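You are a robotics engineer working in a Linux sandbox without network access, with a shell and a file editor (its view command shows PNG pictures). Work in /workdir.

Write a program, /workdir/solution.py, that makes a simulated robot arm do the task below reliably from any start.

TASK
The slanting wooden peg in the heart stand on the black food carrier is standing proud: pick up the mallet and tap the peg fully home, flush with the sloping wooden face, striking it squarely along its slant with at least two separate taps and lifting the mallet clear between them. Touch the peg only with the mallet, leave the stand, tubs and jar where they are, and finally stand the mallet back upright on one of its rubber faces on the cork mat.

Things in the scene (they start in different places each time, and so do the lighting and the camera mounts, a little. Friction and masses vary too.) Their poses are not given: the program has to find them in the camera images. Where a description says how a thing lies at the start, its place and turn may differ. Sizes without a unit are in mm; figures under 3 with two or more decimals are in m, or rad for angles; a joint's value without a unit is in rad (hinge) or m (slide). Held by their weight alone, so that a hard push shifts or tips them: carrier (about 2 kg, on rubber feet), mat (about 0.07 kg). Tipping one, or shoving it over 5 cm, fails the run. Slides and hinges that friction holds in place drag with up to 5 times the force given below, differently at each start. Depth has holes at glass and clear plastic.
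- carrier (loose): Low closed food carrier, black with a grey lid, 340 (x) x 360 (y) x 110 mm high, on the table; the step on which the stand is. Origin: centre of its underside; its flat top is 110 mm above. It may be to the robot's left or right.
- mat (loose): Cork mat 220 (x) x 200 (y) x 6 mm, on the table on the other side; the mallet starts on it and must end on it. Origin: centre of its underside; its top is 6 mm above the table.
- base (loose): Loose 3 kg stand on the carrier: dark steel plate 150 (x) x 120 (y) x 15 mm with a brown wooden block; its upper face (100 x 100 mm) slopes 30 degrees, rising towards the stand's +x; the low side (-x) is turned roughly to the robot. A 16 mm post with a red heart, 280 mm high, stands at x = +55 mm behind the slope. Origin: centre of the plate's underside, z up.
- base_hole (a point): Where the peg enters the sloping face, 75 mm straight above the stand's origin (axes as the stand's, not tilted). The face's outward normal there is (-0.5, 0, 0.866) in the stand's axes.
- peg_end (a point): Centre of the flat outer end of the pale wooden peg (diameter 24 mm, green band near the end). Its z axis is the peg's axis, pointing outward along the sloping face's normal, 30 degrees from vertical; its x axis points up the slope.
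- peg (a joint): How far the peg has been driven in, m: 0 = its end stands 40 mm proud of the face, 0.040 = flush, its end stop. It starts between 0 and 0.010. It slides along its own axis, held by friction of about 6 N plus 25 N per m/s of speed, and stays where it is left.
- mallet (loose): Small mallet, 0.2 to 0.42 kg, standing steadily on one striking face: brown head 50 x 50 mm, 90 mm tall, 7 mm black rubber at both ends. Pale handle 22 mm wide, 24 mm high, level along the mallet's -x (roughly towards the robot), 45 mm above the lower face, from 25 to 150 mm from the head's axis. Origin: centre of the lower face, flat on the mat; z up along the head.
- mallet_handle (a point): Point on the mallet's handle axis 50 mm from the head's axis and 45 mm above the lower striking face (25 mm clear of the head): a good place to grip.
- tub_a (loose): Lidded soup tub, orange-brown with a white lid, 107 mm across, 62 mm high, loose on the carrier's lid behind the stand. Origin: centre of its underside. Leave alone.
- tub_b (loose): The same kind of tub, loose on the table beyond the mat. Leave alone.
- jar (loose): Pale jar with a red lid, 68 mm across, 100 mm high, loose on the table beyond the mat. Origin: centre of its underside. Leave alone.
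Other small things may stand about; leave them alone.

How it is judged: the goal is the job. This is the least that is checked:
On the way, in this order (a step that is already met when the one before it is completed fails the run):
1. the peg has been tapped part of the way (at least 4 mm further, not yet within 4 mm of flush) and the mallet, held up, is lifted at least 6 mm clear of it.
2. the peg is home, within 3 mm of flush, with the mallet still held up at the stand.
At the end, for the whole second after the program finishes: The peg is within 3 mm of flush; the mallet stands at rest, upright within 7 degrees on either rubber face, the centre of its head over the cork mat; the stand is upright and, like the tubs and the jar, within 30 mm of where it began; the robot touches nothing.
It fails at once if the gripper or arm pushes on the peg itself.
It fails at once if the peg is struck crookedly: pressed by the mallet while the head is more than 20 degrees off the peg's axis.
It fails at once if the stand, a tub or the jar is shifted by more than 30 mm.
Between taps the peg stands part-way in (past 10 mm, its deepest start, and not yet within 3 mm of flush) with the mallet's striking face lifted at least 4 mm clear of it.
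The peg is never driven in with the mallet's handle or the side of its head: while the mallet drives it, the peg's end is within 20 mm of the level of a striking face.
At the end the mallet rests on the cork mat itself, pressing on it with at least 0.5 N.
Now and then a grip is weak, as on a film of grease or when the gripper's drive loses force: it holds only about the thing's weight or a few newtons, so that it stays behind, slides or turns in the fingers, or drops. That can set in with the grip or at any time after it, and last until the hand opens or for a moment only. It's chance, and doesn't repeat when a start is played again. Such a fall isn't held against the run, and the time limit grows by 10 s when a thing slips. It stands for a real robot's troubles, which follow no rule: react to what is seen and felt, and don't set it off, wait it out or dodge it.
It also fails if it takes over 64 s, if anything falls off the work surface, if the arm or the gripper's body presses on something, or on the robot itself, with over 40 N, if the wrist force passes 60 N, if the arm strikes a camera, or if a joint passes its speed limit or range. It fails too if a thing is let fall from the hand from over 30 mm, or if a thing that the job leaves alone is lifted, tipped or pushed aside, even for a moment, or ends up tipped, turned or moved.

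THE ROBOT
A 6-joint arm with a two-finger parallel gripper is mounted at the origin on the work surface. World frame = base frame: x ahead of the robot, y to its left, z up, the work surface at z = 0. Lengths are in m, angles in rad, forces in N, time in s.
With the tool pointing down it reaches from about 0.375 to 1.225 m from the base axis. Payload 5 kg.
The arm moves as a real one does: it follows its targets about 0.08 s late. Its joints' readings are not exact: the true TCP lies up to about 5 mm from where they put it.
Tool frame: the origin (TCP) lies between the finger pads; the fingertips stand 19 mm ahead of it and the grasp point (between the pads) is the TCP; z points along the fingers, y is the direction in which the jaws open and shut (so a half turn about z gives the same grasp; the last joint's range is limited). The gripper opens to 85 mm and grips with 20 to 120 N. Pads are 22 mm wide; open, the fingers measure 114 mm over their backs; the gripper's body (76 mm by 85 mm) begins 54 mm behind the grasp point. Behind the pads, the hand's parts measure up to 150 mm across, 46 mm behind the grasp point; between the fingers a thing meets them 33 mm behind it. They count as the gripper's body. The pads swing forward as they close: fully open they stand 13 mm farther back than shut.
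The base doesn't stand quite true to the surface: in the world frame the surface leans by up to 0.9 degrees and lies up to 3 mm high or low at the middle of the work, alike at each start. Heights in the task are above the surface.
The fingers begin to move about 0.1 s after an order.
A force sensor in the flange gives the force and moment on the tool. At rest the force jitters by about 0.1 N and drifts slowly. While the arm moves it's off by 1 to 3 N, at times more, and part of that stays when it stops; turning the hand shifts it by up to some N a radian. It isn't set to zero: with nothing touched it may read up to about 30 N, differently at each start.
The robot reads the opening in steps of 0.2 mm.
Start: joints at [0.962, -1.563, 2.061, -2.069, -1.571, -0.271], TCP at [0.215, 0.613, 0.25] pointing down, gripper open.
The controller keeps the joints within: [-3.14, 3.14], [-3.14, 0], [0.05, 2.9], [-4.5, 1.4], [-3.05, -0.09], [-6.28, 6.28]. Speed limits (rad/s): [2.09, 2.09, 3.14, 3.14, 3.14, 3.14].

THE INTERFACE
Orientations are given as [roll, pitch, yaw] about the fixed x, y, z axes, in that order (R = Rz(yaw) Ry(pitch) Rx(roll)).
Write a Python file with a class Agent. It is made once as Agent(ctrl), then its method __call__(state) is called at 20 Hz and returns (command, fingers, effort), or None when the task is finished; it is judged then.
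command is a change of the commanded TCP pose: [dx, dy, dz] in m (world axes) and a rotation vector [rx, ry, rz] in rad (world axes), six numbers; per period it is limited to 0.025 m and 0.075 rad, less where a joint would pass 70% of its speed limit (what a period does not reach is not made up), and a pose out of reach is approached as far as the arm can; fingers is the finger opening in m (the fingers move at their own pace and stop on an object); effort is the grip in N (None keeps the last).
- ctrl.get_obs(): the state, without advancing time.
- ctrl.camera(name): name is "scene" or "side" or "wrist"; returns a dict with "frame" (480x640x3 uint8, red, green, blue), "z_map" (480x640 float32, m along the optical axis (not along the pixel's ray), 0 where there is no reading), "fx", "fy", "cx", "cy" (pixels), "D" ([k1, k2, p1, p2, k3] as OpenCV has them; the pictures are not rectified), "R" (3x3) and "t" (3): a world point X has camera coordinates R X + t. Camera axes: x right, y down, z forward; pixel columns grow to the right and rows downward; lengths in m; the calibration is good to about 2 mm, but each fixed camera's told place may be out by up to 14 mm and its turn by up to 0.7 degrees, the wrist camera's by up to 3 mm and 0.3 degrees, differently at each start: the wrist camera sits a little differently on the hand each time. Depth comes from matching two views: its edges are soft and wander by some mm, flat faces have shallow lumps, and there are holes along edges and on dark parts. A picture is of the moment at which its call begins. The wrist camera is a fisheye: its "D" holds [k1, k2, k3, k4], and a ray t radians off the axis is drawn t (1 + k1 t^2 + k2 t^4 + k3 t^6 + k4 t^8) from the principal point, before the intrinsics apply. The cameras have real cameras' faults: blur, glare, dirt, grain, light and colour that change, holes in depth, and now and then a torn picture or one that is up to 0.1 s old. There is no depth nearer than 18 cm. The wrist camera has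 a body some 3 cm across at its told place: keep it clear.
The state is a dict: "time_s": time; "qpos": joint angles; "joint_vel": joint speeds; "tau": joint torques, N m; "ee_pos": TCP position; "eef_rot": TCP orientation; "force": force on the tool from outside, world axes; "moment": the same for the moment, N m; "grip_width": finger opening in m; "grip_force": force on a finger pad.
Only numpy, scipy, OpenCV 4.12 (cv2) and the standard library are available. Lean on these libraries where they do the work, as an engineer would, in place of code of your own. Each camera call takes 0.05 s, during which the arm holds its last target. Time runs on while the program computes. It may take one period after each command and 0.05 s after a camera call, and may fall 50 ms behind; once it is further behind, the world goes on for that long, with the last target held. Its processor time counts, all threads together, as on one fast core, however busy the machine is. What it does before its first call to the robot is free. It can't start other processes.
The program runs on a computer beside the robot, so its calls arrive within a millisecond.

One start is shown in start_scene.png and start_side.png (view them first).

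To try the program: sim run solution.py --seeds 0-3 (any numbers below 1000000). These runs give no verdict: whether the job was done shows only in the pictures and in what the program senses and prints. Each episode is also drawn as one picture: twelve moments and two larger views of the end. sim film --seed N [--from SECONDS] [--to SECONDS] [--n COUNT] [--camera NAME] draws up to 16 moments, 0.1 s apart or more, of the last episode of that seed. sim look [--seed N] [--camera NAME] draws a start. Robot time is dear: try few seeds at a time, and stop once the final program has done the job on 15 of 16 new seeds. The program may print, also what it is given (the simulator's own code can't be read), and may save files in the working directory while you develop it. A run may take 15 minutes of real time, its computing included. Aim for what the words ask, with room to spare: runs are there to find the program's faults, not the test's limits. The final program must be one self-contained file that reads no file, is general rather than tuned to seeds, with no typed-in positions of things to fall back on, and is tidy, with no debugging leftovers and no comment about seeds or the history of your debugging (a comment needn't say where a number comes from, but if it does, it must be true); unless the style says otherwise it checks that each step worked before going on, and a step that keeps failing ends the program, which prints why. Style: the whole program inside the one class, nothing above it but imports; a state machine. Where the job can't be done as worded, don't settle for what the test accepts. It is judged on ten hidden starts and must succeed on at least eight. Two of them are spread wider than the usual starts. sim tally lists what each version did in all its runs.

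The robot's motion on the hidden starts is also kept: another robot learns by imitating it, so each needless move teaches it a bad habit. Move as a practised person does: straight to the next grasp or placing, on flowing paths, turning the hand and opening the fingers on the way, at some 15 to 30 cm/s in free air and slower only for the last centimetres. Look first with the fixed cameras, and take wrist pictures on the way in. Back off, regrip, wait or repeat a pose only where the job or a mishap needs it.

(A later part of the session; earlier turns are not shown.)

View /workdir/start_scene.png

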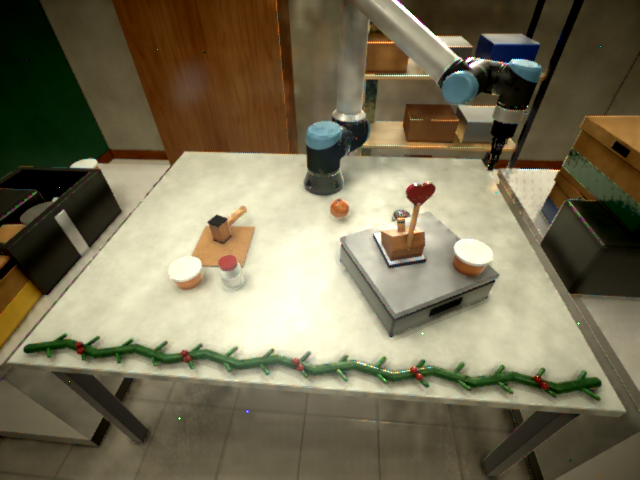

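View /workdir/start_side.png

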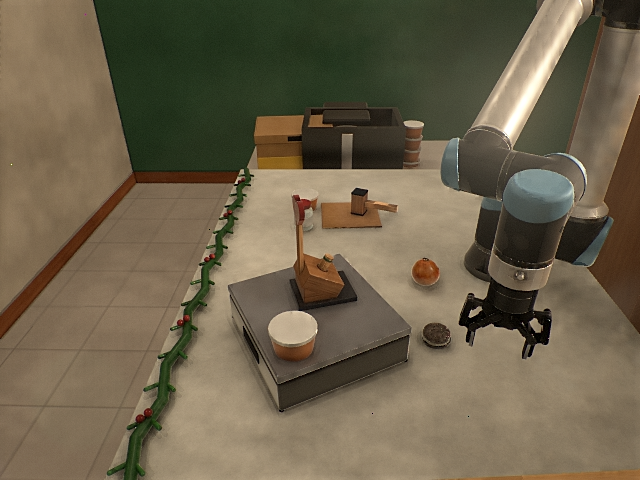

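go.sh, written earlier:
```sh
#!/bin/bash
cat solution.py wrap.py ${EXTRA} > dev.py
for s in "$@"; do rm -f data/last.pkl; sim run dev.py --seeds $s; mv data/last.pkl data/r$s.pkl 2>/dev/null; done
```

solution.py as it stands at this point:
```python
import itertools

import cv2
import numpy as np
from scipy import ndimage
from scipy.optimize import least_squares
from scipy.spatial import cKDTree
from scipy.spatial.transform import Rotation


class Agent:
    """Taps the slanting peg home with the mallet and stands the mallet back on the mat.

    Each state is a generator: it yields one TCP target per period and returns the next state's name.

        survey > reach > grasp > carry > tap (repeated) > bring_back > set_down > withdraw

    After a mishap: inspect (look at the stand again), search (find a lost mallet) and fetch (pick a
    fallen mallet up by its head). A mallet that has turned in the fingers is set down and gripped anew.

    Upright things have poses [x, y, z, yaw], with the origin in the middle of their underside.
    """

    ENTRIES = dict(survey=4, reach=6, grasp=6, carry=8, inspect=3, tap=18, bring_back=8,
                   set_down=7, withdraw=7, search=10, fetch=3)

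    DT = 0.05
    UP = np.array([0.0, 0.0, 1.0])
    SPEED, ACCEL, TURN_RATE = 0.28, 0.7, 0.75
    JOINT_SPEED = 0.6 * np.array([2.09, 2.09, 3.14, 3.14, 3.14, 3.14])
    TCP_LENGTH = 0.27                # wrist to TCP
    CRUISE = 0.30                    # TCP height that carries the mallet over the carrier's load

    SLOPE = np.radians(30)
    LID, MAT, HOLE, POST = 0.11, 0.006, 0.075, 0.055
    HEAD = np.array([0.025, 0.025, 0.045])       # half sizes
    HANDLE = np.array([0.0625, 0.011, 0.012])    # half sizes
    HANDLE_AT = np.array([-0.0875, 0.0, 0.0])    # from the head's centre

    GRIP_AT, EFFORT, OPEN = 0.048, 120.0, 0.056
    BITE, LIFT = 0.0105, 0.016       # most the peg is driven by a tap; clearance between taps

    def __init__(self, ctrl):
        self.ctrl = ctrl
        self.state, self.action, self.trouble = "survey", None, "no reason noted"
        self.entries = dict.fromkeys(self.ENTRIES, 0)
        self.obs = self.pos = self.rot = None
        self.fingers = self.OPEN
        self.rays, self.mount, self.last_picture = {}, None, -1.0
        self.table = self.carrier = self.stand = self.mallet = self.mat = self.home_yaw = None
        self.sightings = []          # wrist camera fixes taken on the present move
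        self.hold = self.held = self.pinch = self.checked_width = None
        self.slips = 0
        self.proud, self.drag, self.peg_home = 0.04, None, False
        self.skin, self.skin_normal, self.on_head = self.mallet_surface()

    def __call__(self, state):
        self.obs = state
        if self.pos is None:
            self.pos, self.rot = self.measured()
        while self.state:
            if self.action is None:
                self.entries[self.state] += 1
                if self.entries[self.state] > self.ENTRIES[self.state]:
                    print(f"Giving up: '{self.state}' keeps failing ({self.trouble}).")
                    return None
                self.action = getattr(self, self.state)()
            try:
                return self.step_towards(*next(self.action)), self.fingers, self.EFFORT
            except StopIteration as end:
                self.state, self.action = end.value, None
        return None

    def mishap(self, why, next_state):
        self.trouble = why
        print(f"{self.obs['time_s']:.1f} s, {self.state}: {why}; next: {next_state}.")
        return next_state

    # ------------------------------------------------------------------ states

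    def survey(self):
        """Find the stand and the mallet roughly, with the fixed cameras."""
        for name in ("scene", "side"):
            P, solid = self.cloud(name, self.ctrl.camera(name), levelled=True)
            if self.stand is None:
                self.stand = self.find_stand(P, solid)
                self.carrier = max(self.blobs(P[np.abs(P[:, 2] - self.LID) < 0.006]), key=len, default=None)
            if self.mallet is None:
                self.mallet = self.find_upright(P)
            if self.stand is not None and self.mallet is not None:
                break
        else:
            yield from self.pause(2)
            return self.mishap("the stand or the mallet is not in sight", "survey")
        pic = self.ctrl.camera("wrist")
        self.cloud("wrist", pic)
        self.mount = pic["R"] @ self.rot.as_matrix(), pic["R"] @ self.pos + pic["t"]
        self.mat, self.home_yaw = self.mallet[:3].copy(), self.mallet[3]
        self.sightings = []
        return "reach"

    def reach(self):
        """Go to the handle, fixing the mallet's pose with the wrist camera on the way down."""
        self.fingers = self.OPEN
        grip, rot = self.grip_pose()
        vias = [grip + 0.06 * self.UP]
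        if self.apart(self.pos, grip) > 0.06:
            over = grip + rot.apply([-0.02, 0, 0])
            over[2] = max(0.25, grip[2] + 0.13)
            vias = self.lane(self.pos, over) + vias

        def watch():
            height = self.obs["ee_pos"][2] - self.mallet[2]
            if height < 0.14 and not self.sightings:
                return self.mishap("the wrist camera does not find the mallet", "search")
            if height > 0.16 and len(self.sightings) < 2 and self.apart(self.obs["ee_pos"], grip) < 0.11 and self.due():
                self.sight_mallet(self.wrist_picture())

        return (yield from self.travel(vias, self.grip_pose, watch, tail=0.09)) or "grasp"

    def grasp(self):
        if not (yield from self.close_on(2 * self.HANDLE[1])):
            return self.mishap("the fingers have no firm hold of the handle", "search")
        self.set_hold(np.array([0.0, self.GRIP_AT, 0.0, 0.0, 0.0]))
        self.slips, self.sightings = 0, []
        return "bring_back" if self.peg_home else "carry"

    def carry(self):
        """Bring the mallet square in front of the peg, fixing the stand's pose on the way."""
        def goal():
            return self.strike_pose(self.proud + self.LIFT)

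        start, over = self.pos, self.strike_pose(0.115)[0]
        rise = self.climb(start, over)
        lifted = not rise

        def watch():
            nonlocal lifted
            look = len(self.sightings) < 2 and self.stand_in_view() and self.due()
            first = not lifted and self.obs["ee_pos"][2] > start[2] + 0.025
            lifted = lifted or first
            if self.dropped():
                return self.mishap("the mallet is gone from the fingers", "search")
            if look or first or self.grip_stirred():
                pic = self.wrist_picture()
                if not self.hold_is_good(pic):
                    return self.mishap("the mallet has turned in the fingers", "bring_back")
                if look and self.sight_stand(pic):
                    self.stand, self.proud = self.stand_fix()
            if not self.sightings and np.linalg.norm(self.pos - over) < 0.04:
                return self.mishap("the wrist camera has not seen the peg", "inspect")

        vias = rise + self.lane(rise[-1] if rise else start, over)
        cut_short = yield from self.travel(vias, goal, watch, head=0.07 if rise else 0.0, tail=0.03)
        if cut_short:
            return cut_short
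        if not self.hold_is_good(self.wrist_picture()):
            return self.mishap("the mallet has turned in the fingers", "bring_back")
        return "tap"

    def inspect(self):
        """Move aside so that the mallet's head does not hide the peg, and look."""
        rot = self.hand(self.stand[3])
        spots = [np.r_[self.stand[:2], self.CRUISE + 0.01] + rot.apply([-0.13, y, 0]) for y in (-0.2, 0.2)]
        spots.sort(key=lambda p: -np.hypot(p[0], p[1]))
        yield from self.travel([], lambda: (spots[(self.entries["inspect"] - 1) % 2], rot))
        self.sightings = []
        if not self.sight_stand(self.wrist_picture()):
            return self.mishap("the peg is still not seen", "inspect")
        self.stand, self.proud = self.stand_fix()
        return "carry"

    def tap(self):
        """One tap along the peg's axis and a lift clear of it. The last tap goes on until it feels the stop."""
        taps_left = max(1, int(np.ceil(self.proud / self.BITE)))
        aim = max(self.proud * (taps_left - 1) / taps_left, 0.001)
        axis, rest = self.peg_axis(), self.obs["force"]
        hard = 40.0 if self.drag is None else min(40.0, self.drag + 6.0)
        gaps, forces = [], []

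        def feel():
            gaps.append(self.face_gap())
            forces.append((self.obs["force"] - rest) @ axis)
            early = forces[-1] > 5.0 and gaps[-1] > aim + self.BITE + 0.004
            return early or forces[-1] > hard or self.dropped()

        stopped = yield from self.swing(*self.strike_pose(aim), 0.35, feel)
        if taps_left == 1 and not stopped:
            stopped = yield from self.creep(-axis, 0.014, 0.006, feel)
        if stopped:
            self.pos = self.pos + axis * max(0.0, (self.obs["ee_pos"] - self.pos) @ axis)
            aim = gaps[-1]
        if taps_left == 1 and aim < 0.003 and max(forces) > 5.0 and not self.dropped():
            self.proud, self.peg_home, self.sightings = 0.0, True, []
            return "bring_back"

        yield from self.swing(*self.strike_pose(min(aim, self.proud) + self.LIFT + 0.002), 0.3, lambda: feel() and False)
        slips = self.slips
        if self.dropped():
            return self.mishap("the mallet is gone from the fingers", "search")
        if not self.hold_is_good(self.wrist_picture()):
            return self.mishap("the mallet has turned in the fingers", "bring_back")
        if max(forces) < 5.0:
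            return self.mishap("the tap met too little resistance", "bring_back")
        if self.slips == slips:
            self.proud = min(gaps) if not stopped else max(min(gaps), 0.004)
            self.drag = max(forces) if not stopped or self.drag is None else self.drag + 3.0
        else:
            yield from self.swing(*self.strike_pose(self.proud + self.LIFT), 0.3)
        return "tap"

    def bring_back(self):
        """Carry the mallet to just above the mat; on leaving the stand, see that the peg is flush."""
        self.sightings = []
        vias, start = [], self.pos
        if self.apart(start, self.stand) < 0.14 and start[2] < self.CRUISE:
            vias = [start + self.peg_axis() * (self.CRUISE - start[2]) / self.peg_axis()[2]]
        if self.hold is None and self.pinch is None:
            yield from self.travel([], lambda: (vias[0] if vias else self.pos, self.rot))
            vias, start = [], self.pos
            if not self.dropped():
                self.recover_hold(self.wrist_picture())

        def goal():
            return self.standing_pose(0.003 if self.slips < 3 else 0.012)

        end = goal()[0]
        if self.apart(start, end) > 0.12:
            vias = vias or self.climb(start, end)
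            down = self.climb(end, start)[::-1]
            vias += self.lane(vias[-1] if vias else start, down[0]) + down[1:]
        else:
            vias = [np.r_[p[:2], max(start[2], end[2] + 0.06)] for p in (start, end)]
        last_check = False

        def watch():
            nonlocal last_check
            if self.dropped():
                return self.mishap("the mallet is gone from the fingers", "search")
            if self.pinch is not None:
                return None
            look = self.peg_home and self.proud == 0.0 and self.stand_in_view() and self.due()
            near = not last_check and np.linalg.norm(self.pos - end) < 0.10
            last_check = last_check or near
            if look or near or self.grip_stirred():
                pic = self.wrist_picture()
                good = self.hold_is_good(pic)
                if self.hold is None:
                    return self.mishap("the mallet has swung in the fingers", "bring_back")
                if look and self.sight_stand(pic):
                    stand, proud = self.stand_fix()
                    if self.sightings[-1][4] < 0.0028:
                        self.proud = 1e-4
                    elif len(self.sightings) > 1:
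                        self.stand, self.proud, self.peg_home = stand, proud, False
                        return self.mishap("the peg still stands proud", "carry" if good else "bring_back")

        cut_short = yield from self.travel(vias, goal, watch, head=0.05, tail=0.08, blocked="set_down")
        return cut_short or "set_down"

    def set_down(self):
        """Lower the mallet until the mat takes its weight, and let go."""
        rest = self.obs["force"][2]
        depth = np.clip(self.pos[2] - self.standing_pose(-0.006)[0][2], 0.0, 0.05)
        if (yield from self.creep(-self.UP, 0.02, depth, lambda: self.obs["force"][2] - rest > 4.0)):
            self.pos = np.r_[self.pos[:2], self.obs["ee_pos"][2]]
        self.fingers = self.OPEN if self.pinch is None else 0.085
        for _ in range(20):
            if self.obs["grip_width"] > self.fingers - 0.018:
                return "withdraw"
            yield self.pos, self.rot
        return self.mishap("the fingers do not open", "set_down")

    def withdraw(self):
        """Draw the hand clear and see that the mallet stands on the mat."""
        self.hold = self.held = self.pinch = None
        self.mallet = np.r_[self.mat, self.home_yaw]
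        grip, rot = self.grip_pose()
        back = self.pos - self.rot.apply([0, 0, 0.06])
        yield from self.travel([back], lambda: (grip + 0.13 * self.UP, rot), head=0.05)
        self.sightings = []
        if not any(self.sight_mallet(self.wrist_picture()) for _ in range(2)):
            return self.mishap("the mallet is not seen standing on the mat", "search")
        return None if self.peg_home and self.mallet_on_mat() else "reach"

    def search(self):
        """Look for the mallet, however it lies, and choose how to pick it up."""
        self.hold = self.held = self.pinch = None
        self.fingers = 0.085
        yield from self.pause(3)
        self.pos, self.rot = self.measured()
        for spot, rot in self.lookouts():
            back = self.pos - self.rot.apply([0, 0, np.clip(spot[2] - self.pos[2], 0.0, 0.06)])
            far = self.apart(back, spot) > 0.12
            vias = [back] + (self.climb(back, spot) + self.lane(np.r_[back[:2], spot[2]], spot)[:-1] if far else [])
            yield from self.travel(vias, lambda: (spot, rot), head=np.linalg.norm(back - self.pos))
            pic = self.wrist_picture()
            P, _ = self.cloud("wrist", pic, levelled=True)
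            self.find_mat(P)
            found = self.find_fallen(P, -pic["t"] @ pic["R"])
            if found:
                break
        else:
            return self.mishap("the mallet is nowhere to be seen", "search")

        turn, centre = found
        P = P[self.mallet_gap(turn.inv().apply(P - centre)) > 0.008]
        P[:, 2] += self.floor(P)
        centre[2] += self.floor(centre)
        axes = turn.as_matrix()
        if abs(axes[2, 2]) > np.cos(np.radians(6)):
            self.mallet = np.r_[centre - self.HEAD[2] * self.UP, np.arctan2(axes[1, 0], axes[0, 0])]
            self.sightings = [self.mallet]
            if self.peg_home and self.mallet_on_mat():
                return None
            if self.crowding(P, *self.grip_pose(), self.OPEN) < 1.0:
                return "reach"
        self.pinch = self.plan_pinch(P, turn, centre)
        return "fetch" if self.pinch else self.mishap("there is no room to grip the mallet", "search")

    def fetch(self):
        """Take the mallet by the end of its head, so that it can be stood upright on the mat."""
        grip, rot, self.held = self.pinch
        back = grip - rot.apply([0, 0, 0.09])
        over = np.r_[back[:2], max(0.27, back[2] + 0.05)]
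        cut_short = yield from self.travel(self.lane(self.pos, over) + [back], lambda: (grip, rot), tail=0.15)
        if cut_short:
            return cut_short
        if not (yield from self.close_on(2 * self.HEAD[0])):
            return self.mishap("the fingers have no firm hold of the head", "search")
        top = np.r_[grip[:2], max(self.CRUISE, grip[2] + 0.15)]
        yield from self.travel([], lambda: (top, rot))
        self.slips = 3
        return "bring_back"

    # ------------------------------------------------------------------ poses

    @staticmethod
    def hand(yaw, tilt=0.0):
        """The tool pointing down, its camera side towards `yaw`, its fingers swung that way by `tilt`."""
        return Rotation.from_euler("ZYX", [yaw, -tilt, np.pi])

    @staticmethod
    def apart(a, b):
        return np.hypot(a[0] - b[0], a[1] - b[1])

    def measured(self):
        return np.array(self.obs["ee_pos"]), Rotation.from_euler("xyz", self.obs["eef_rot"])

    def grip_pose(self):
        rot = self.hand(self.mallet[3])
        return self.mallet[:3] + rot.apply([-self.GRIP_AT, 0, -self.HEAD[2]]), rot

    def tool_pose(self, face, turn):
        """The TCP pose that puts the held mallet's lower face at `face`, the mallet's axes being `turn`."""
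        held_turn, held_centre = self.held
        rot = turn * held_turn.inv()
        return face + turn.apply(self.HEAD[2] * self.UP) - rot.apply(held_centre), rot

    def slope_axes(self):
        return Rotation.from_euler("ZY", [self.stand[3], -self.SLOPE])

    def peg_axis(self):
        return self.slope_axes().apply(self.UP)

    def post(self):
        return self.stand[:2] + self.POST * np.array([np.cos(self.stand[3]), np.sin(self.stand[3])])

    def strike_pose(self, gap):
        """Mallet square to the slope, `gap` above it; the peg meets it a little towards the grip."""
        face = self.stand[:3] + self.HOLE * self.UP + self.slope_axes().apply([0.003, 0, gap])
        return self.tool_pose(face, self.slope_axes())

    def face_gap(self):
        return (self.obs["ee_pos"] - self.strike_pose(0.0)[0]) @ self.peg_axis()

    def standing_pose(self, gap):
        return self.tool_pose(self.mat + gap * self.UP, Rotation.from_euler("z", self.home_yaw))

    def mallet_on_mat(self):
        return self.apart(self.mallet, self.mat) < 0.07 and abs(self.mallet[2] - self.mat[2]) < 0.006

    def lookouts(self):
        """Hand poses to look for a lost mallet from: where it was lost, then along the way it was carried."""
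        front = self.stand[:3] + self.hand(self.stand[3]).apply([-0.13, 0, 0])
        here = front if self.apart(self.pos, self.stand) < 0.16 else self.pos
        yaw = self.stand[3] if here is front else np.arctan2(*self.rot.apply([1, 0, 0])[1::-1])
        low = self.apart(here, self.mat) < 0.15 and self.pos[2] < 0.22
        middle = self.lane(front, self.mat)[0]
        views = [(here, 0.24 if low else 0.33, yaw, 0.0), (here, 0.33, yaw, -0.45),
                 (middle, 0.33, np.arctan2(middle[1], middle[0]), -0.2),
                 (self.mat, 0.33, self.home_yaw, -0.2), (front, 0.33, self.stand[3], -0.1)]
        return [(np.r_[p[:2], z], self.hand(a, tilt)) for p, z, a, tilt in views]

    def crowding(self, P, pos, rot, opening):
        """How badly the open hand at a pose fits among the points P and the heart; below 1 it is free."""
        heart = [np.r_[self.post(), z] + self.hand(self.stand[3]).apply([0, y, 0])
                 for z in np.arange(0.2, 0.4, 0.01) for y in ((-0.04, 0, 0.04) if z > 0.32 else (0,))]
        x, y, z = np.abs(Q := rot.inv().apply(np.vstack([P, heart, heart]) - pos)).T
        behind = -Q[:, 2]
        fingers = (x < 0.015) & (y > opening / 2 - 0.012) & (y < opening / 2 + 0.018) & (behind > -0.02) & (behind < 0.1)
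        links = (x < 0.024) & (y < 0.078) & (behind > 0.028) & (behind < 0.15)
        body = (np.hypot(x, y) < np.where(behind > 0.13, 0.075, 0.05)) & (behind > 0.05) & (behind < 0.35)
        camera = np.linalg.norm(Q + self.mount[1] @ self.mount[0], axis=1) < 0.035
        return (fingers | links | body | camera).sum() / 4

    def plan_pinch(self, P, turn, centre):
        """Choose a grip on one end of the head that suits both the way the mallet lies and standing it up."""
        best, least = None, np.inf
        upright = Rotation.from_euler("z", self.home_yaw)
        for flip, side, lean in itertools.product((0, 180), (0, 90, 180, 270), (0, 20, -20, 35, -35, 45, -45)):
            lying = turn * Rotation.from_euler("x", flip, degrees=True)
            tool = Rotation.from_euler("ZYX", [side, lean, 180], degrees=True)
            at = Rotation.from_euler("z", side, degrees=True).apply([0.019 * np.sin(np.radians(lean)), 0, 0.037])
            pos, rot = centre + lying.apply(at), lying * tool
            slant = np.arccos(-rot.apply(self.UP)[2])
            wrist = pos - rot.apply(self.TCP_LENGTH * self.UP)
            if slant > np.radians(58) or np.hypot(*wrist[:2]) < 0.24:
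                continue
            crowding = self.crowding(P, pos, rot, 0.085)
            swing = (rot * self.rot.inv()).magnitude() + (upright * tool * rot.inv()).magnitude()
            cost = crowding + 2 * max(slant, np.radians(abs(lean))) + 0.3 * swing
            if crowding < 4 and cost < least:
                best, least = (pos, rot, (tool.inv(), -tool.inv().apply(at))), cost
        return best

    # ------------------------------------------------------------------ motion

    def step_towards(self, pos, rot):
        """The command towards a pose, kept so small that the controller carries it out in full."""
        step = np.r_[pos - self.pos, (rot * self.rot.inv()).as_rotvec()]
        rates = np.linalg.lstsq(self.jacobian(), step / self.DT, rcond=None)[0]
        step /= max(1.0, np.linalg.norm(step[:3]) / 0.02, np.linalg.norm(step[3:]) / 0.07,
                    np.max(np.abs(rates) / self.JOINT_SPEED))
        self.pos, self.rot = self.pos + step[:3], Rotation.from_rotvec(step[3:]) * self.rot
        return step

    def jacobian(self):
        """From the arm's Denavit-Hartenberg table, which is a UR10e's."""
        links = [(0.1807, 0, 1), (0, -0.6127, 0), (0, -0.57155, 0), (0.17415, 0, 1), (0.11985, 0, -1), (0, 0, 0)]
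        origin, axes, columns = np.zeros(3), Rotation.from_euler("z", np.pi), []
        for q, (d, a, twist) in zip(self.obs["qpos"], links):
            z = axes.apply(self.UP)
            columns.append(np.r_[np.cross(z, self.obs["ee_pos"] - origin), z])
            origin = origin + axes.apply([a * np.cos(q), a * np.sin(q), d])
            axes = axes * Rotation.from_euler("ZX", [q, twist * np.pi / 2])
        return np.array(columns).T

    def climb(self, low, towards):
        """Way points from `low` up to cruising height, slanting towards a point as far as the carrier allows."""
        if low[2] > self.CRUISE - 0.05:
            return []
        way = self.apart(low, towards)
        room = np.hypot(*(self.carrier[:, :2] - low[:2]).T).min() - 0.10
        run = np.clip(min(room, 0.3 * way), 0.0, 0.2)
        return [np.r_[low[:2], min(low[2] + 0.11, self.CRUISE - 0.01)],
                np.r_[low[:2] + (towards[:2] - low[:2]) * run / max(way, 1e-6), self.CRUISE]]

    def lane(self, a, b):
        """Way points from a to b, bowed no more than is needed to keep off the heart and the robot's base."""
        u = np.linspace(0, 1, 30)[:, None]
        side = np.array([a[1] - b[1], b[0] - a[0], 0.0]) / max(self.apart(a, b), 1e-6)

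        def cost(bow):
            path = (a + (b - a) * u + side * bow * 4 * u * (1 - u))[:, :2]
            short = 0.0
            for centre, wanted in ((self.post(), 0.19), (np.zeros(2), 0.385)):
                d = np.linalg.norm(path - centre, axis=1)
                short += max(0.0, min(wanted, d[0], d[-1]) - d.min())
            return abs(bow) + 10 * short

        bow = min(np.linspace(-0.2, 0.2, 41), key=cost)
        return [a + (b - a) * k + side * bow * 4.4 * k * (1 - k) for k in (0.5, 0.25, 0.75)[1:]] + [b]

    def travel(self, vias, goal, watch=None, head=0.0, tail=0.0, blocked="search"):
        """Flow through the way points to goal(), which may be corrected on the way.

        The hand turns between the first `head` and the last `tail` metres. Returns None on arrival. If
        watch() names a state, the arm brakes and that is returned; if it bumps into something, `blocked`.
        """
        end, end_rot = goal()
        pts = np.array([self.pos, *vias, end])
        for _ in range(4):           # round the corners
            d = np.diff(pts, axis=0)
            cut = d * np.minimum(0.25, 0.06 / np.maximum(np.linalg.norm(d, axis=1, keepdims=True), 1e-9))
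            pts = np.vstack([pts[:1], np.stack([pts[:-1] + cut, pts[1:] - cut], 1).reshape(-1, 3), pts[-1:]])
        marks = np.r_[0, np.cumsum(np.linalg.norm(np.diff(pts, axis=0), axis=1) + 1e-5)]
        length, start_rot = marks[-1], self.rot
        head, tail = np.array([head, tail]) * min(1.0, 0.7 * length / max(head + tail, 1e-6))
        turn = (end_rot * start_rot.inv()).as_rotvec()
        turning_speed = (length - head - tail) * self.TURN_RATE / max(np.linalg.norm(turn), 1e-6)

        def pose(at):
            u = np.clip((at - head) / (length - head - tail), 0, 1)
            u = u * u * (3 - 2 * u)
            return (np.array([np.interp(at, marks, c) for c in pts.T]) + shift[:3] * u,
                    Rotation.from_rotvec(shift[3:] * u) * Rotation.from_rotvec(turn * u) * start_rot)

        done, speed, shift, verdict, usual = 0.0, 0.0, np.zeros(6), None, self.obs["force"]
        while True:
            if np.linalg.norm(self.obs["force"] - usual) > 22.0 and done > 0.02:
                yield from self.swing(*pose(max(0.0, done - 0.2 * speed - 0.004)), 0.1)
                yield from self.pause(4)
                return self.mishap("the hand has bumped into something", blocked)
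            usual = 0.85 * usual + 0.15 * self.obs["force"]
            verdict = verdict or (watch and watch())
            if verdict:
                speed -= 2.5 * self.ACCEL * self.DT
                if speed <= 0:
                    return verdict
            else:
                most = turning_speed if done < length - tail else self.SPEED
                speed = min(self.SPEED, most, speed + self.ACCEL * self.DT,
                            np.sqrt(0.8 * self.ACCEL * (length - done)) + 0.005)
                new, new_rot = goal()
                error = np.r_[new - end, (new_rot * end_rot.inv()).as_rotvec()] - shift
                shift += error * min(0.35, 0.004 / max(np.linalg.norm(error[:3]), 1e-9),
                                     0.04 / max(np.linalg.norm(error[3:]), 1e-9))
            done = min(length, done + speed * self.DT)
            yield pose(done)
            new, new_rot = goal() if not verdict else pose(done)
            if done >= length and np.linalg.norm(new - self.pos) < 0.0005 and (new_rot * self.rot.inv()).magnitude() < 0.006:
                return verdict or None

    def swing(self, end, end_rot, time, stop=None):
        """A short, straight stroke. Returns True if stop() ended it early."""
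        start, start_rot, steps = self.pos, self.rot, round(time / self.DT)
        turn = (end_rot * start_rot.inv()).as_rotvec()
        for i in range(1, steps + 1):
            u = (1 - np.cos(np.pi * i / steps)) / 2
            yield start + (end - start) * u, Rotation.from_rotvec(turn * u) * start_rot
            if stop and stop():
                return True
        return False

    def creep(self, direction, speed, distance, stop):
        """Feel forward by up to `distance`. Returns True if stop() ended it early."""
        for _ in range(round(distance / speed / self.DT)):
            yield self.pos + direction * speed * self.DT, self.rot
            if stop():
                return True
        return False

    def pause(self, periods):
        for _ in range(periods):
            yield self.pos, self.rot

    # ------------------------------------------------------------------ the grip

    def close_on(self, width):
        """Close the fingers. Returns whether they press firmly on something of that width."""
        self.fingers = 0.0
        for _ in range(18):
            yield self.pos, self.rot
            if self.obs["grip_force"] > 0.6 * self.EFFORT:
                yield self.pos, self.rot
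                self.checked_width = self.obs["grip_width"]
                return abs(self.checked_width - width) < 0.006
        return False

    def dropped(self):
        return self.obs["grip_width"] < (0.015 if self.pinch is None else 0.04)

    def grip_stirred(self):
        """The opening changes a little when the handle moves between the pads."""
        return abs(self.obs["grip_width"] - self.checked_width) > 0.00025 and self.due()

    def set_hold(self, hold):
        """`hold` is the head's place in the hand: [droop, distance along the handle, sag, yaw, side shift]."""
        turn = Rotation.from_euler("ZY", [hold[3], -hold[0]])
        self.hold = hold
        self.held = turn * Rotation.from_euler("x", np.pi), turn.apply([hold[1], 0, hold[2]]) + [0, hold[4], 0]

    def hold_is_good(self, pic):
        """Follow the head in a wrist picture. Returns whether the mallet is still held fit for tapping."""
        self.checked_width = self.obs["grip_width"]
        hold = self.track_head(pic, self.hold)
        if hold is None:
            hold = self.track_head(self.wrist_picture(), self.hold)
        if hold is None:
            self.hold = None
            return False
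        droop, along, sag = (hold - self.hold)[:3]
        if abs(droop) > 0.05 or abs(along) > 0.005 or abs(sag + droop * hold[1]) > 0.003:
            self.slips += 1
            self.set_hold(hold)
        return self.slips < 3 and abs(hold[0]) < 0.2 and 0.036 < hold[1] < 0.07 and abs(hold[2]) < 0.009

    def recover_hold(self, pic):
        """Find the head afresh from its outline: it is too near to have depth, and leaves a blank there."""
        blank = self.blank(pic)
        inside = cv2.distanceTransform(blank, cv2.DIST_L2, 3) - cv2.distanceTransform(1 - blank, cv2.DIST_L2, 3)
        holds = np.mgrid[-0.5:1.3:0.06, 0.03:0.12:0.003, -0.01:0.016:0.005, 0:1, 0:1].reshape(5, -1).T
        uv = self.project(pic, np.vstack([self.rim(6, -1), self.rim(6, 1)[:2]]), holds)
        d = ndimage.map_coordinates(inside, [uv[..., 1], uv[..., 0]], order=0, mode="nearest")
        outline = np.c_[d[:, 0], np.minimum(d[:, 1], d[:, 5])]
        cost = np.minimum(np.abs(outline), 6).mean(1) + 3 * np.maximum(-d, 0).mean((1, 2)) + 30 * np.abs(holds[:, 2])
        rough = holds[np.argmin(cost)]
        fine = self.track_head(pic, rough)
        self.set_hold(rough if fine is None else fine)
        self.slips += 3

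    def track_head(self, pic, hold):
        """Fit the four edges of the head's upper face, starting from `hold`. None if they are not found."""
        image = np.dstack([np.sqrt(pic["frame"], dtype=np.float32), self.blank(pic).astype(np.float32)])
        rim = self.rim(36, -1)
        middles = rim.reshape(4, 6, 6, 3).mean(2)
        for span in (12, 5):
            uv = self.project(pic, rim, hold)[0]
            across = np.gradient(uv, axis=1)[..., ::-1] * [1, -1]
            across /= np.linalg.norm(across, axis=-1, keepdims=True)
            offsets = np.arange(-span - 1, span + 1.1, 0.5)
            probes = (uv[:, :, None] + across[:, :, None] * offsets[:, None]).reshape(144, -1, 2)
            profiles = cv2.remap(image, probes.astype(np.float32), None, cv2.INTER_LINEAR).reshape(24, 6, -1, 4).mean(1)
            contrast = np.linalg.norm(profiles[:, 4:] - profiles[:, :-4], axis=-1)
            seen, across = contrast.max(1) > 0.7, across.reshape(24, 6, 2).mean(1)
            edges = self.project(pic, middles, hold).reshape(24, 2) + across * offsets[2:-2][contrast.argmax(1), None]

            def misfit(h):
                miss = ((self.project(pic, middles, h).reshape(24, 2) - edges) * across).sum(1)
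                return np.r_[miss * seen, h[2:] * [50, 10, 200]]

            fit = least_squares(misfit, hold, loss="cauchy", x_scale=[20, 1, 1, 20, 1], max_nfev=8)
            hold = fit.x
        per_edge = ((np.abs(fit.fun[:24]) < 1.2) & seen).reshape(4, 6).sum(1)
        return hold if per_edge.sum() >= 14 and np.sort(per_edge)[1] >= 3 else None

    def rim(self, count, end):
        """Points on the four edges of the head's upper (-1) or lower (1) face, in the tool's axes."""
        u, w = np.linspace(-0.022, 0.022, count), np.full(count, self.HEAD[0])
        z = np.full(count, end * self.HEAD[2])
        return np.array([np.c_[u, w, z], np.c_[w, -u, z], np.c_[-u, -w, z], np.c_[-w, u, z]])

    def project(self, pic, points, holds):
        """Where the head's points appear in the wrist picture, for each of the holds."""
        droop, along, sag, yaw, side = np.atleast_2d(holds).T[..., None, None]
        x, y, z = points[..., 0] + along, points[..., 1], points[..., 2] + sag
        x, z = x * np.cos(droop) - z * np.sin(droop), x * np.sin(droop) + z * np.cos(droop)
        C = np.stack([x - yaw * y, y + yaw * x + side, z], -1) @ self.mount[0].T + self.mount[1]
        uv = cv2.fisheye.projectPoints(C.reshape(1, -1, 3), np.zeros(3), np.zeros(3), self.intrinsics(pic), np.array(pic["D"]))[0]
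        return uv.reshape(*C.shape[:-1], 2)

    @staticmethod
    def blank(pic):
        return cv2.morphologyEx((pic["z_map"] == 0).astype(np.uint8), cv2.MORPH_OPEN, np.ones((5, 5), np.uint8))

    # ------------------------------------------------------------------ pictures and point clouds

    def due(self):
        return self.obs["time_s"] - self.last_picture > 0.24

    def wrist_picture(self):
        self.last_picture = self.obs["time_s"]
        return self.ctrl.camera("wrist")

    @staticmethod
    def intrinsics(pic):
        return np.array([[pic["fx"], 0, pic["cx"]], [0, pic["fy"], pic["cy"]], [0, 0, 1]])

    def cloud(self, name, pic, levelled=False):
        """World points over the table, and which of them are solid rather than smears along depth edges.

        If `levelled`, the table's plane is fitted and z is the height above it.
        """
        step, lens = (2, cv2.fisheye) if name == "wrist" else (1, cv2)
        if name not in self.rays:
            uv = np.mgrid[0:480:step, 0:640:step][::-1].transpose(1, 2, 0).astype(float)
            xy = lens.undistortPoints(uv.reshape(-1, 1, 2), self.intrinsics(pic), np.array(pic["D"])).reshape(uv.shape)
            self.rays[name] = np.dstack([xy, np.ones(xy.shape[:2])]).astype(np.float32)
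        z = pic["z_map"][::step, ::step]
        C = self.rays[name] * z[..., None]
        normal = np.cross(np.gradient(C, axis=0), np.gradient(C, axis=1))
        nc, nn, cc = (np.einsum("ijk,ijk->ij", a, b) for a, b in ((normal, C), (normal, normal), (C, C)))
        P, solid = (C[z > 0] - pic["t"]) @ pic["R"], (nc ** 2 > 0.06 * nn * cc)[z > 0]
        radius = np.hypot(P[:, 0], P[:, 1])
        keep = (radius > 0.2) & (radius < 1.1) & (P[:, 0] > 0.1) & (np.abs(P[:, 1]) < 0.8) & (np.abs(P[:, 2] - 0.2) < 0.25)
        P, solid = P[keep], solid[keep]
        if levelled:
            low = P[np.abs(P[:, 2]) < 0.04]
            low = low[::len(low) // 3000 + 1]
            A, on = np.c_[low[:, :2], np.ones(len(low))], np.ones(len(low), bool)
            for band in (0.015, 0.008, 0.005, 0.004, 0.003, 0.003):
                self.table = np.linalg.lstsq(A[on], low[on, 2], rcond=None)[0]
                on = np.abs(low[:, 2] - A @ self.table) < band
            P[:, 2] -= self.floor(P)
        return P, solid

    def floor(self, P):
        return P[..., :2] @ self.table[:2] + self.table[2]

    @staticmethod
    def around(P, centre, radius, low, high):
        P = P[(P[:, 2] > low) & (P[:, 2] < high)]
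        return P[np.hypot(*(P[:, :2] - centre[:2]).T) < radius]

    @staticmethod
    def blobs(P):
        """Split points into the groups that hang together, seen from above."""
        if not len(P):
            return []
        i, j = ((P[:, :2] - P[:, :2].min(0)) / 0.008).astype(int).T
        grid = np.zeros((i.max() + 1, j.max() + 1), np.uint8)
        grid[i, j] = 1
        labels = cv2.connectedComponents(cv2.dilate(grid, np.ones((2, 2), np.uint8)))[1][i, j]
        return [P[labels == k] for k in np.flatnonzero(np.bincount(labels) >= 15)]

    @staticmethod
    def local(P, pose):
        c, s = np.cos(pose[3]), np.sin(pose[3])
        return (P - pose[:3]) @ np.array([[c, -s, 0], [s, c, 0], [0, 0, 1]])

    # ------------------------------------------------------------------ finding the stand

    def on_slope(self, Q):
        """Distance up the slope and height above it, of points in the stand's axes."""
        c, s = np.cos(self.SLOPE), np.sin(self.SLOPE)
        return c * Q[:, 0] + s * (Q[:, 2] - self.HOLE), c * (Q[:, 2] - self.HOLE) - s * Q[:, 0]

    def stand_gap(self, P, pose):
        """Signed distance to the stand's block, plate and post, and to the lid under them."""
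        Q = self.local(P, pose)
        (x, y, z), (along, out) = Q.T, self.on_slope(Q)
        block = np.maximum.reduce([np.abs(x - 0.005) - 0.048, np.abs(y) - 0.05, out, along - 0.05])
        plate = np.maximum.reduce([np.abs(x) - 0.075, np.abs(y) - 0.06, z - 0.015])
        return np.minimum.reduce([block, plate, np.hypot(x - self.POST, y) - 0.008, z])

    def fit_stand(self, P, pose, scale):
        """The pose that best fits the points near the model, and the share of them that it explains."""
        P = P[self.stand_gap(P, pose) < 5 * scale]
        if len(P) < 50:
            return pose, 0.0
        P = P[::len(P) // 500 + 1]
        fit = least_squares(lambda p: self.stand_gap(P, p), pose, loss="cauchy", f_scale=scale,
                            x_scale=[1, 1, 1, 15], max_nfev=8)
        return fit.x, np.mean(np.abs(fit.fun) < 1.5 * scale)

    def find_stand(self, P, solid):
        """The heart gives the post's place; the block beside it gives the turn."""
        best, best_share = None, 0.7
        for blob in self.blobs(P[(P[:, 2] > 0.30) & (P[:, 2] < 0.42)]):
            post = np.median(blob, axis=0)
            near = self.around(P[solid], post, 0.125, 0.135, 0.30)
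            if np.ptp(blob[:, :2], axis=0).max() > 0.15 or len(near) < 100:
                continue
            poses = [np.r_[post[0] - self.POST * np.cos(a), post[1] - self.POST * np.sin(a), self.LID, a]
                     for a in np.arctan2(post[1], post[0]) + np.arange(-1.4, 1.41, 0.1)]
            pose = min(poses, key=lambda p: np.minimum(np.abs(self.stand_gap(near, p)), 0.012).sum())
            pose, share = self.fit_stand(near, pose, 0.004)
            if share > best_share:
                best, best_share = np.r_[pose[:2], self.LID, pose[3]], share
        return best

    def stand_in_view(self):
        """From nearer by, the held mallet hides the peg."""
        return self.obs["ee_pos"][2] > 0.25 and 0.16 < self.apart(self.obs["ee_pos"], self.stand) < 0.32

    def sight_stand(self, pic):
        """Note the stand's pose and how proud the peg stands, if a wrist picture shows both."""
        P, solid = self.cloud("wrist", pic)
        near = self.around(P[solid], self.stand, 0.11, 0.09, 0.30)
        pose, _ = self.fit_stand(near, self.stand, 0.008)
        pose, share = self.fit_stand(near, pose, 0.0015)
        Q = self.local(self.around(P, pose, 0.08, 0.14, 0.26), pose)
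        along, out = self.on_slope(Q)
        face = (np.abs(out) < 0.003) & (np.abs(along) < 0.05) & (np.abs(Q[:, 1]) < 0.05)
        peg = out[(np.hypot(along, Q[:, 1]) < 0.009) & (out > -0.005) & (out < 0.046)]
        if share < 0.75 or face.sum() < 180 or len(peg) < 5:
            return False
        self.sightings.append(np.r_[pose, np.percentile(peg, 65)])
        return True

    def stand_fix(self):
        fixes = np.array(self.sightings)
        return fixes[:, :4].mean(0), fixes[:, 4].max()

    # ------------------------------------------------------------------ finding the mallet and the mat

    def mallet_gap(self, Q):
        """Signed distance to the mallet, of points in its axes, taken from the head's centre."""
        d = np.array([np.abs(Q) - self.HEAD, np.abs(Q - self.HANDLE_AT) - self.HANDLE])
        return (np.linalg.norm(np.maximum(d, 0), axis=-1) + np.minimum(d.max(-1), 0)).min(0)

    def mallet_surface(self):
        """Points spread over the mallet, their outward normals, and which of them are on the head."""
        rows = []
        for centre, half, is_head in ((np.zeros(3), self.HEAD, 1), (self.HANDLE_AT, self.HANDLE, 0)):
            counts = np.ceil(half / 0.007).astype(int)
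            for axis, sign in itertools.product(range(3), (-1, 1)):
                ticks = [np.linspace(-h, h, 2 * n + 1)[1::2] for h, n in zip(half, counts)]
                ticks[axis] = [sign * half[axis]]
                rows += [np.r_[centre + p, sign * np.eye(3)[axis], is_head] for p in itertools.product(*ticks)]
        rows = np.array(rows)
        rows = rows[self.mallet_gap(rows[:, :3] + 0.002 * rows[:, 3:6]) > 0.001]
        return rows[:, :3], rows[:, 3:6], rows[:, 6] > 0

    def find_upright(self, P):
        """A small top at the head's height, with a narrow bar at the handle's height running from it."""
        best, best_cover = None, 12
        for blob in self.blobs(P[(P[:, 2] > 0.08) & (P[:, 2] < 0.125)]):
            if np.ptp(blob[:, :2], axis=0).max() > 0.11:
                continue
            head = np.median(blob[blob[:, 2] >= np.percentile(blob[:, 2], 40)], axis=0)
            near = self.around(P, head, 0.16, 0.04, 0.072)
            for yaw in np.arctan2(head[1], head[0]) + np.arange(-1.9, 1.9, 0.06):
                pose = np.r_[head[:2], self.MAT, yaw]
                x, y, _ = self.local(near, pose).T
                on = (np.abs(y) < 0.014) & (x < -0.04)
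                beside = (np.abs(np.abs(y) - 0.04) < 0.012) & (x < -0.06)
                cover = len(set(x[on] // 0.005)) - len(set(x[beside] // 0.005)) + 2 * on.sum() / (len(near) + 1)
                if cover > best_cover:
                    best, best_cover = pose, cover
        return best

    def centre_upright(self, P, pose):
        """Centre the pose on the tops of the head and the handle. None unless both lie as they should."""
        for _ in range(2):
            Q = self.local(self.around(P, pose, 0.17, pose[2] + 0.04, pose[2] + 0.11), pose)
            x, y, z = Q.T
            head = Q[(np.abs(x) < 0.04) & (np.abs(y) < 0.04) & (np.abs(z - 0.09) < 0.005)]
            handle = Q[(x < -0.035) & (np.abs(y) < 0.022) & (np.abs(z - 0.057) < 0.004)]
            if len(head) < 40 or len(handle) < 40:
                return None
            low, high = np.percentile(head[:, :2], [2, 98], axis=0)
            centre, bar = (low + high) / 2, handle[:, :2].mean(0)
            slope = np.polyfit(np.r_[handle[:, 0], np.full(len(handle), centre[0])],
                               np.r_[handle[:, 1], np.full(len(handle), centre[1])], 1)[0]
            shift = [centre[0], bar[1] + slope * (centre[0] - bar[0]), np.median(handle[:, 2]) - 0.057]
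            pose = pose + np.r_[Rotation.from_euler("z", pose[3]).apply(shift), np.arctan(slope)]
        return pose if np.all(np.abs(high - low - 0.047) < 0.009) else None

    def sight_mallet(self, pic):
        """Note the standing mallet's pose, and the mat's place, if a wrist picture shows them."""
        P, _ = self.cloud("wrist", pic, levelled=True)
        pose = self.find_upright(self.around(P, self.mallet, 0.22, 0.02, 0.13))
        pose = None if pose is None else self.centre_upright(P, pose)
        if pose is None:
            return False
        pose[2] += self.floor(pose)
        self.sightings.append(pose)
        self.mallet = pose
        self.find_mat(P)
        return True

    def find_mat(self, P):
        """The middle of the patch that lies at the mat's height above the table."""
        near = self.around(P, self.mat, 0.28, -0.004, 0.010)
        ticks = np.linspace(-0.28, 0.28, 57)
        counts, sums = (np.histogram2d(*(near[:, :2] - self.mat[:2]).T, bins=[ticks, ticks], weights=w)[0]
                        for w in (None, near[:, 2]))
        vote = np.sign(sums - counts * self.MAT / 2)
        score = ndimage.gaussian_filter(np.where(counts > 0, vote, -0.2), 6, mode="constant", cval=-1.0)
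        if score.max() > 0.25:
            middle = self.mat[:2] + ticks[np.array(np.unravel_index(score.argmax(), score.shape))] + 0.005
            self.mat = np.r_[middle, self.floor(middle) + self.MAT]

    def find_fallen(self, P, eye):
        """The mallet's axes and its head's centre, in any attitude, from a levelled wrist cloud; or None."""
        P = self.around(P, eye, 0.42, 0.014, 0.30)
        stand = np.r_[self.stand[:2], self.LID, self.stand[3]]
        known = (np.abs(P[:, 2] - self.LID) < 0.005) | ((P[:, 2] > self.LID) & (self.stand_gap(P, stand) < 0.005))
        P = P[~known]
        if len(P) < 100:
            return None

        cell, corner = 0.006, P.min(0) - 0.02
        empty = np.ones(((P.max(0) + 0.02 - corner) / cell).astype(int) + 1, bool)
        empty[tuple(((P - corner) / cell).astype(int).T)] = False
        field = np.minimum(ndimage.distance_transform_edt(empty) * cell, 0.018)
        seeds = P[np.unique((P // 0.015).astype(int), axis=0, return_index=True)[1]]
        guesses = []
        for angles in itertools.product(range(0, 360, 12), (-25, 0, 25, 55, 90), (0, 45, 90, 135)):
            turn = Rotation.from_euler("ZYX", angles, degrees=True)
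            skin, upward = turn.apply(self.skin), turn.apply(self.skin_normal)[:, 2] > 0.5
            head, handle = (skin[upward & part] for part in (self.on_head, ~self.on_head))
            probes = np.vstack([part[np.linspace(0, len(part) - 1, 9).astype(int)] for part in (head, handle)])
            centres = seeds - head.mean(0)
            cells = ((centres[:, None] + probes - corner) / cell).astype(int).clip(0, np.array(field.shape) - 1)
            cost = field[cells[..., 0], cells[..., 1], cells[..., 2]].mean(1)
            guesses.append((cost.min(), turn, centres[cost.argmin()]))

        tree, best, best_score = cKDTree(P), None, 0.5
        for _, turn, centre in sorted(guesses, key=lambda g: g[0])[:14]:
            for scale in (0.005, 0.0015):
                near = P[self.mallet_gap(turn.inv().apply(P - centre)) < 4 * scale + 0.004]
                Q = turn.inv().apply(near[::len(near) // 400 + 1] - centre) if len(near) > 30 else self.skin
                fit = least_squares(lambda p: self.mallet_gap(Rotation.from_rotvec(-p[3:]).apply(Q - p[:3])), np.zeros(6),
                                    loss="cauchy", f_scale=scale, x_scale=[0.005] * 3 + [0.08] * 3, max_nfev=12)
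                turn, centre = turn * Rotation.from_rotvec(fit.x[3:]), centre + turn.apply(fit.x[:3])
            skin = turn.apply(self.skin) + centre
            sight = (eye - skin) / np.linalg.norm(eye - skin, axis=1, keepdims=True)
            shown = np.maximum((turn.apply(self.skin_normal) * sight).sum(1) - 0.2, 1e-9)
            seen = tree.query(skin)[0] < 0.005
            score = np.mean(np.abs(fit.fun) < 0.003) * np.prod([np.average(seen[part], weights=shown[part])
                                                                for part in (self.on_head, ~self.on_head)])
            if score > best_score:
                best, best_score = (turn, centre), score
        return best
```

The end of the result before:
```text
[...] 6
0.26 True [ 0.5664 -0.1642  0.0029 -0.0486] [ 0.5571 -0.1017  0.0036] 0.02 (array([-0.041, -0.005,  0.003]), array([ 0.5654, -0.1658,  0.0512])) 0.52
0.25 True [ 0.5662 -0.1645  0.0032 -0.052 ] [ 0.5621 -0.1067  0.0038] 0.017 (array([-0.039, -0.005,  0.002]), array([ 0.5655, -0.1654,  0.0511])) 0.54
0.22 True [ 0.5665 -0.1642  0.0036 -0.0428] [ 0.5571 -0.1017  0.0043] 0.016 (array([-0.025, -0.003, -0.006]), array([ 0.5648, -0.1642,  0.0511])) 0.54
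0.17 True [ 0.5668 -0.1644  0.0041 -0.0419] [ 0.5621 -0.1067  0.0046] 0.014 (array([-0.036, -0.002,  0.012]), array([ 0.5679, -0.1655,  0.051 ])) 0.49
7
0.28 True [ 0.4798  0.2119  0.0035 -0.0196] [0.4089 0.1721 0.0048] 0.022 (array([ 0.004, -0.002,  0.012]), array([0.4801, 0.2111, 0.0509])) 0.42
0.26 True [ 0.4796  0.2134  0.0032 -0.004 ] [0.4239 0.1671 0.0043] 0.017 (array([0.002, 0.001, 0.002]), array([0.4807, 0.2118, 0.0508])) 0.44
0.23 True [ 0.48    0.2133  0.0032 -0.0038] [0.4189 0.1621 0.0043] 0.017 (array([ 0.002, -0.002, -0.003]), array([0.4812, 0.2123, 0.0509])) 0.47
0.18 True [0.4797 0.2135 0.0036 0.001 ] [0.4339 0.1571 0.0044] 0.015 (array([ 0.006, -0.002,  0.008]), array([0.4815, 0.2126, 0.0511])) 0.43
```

```bash
cd /workdir; python3 - <<'E'
s=open('solution.py').read()
s=s.replace('''        return self.tool_pose(self.mat + gap * self.UP, Rotation.from_euler("z", self.home_yaw))
''','''        return self.tool_pose(self.home()[:3] + gap * self.UP, Rotation.from_euler("z", self.home_yaw))

    def home(self):
        """The mallet's pose when it stands in the middle of the mat, turned as it was at the start."""
        return np.r_[self.mat + self.hand(self.home_yaw).apply([0.03, 0, 0]), self.home_yaw]
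''')
s=s.replace("self.mallet = np.r_[self.mat, self.home_yaw]","self.mallet = self.home()")
s=s.replace("(0.5, 0.25, 0.75)[1:]","(0.25, 0.75)")
open('solution.py','w').write(s)
E
./go.sh 0 3 5 8
```

```text
seed 0: ran (16.17 s, 0.07 s of it while the program computed)
  peaks (forces smoothed over 0.04 s; joint_speed as a share of its limit): {'wrist_N': 30.14, 'joint_speed': 0.42}
  printed:
    2.92 mallet True [0.493, -0.1734, 0.0027, -0.4724] mat [0.4796, -0.116, 0.0035]
    3.17 mallet True [0.4938, -0.1733, 0.0029, -0.4815] mat [0.4846, -0.121, 0.0038]
    5.92 stand [0.4744, 0.2297, 0.1099, 0.4866, 0.033]
    6.17 stand [0.4755, 0.2295, 0.1098, 0.4897, 0.0333]
    11.32 stand False
    11.57 stand False
    11.82 stand [0.479, 0.2307, 0.1101, 0.4983, 0.0006]
    14.82 mallet True [0.5131, -0.135, 0.0036, -0.4356] mat [0.4696, -0.156, 0.0043]
    END 14.82 peg_home True drag 12.3 {'survey': 1, 'reach': 1, 'grasp': 1, 'carry': 1, 'tap': 4, 'bring_back': 1, 'set_down': 1, 'withdraw': 1}
seed 0 drawn, picture: /workdir/pics/film_22_0.png
1 run
seed 3: ran (17.25 s)
  peaks (forces smoothed over 0.04 s; joint_speed as a share of its limit): {'wrist_N': 22.2, 'joint_speed': 0.6}
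  printed:
    1.95 mallet True [0.5994, 0.3067, 0.0022, -0.6093] mat [0.5437, 0.3075, 0.0028]
    2.20 mallet True [0.5991, 0.307, 0.0025, -0.6093] mat [0.5387, 0.3025, 0.003]
    5.90 stand [0.5017, -0.2613, 0.1046, 0.4704, 0.0321]
    6.15 stand [0.5029, -0.2607, 0.1046, 0.469, 0.0327]
    11.80 stand [0.5096, -0.2613, 0.1051, 0.4917, 0.0008]
    15.90 mallet True [0.5637, 0.2841, 0.0033, -0.6672] mat [0.5737, 0.3175, 0.0033]
    END 15.90 peg_home True drag 13.1 {'survey': 1, 'reach': 1, 'grasp': 1, 'carry': 1, 'tap': 4, 'bring_back': 1, 'set_down': 1, 'withdraw': 1}
seed 3 drawn, picture: /workdir/pics/film_23_3.png
1 run
seed 5: ran (16.85 s)
  peaks (forces smoothed over 0.04 s; joint_speed as a share of its limit): {'wrist_N': 25.28, 'joint_speed': 0.53}
  printed:
    1.75 mallet True [0.6196, 0.2918, 0.0007, -0.0175] mat [0.5618, 0.2121, 0.0013]
    2.00 mallet True [0.6203, 0.2922, 0.0004, -0.0144] mat [0.5568, 0.2171, 0.0012]
    5.20 stand [0.5027, -0.2391, 0.1048, -0.046, 0.0395]
    5.45 stand [0.5042, -0.2387, 0.1047, -0.0327, 0.0397]
    11.70 stand False
    11.95 stand [0.5103, -0.2397, 0.1048, -0.0323, 0.0009]
    15.50 mallet True [0.5882, 0.2131, 0.0011, -0.1077] mat [0.5718, 0.2421, 0.0013]
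    END 15.50 peg_home True drag 10.4 {'survey': 1, 'reach': 1, 'grasp': 1, 'carry': 1, 'tap': 5, 'bring_back': 1, 'set_down': 1, 'withdraw': 1}
seed 5 drawn, picture: /workdir/pics/film_24_5.png
1 run
seed 8: ran (17.75 s)
  peaks (forces smoothed over 0.04 s; joint_speed as a share of its limit): {'wrist_N': 24.28, 'joint_speed': 0.53}
  printed:
    3.30 mallet True [0.4578, -0.2849, 0.0029, 0.2203] mat [0.4926, -0.2625, 0.0023]
    3.55 mallet True [0.4586, -0.2852, 0.0026, 0.2096] mat [0.4976, -0.2575, 0.0024]
    6.65 stand [0.4696, 0.1966, 0.1064, 0.1936, 0.0357]
    6.90 stand [0.47, 0.195, 0.1066, 0.2096, 0.0359]
    12.85 stand False
    13.10 stand [0.476, 0.1967, 0.1069, 0.201, 0.0011]
    16.40 mallet True [0.529, -0.2538, 0.0027, 0.1298] mat [0.4826, -0.2725, 0.0032]
    END 16.40 peg_home True drag 10.4 {'survey': 1, 'reach': 1, 'grasp': 1, 'carry': 1, 'tap': 5, 'bring_back': 1, 'set_down': 1, 'withdraw': 1}
seed 8 drawn, picture: /workdir/pics/film_25_8.png
1 run
```

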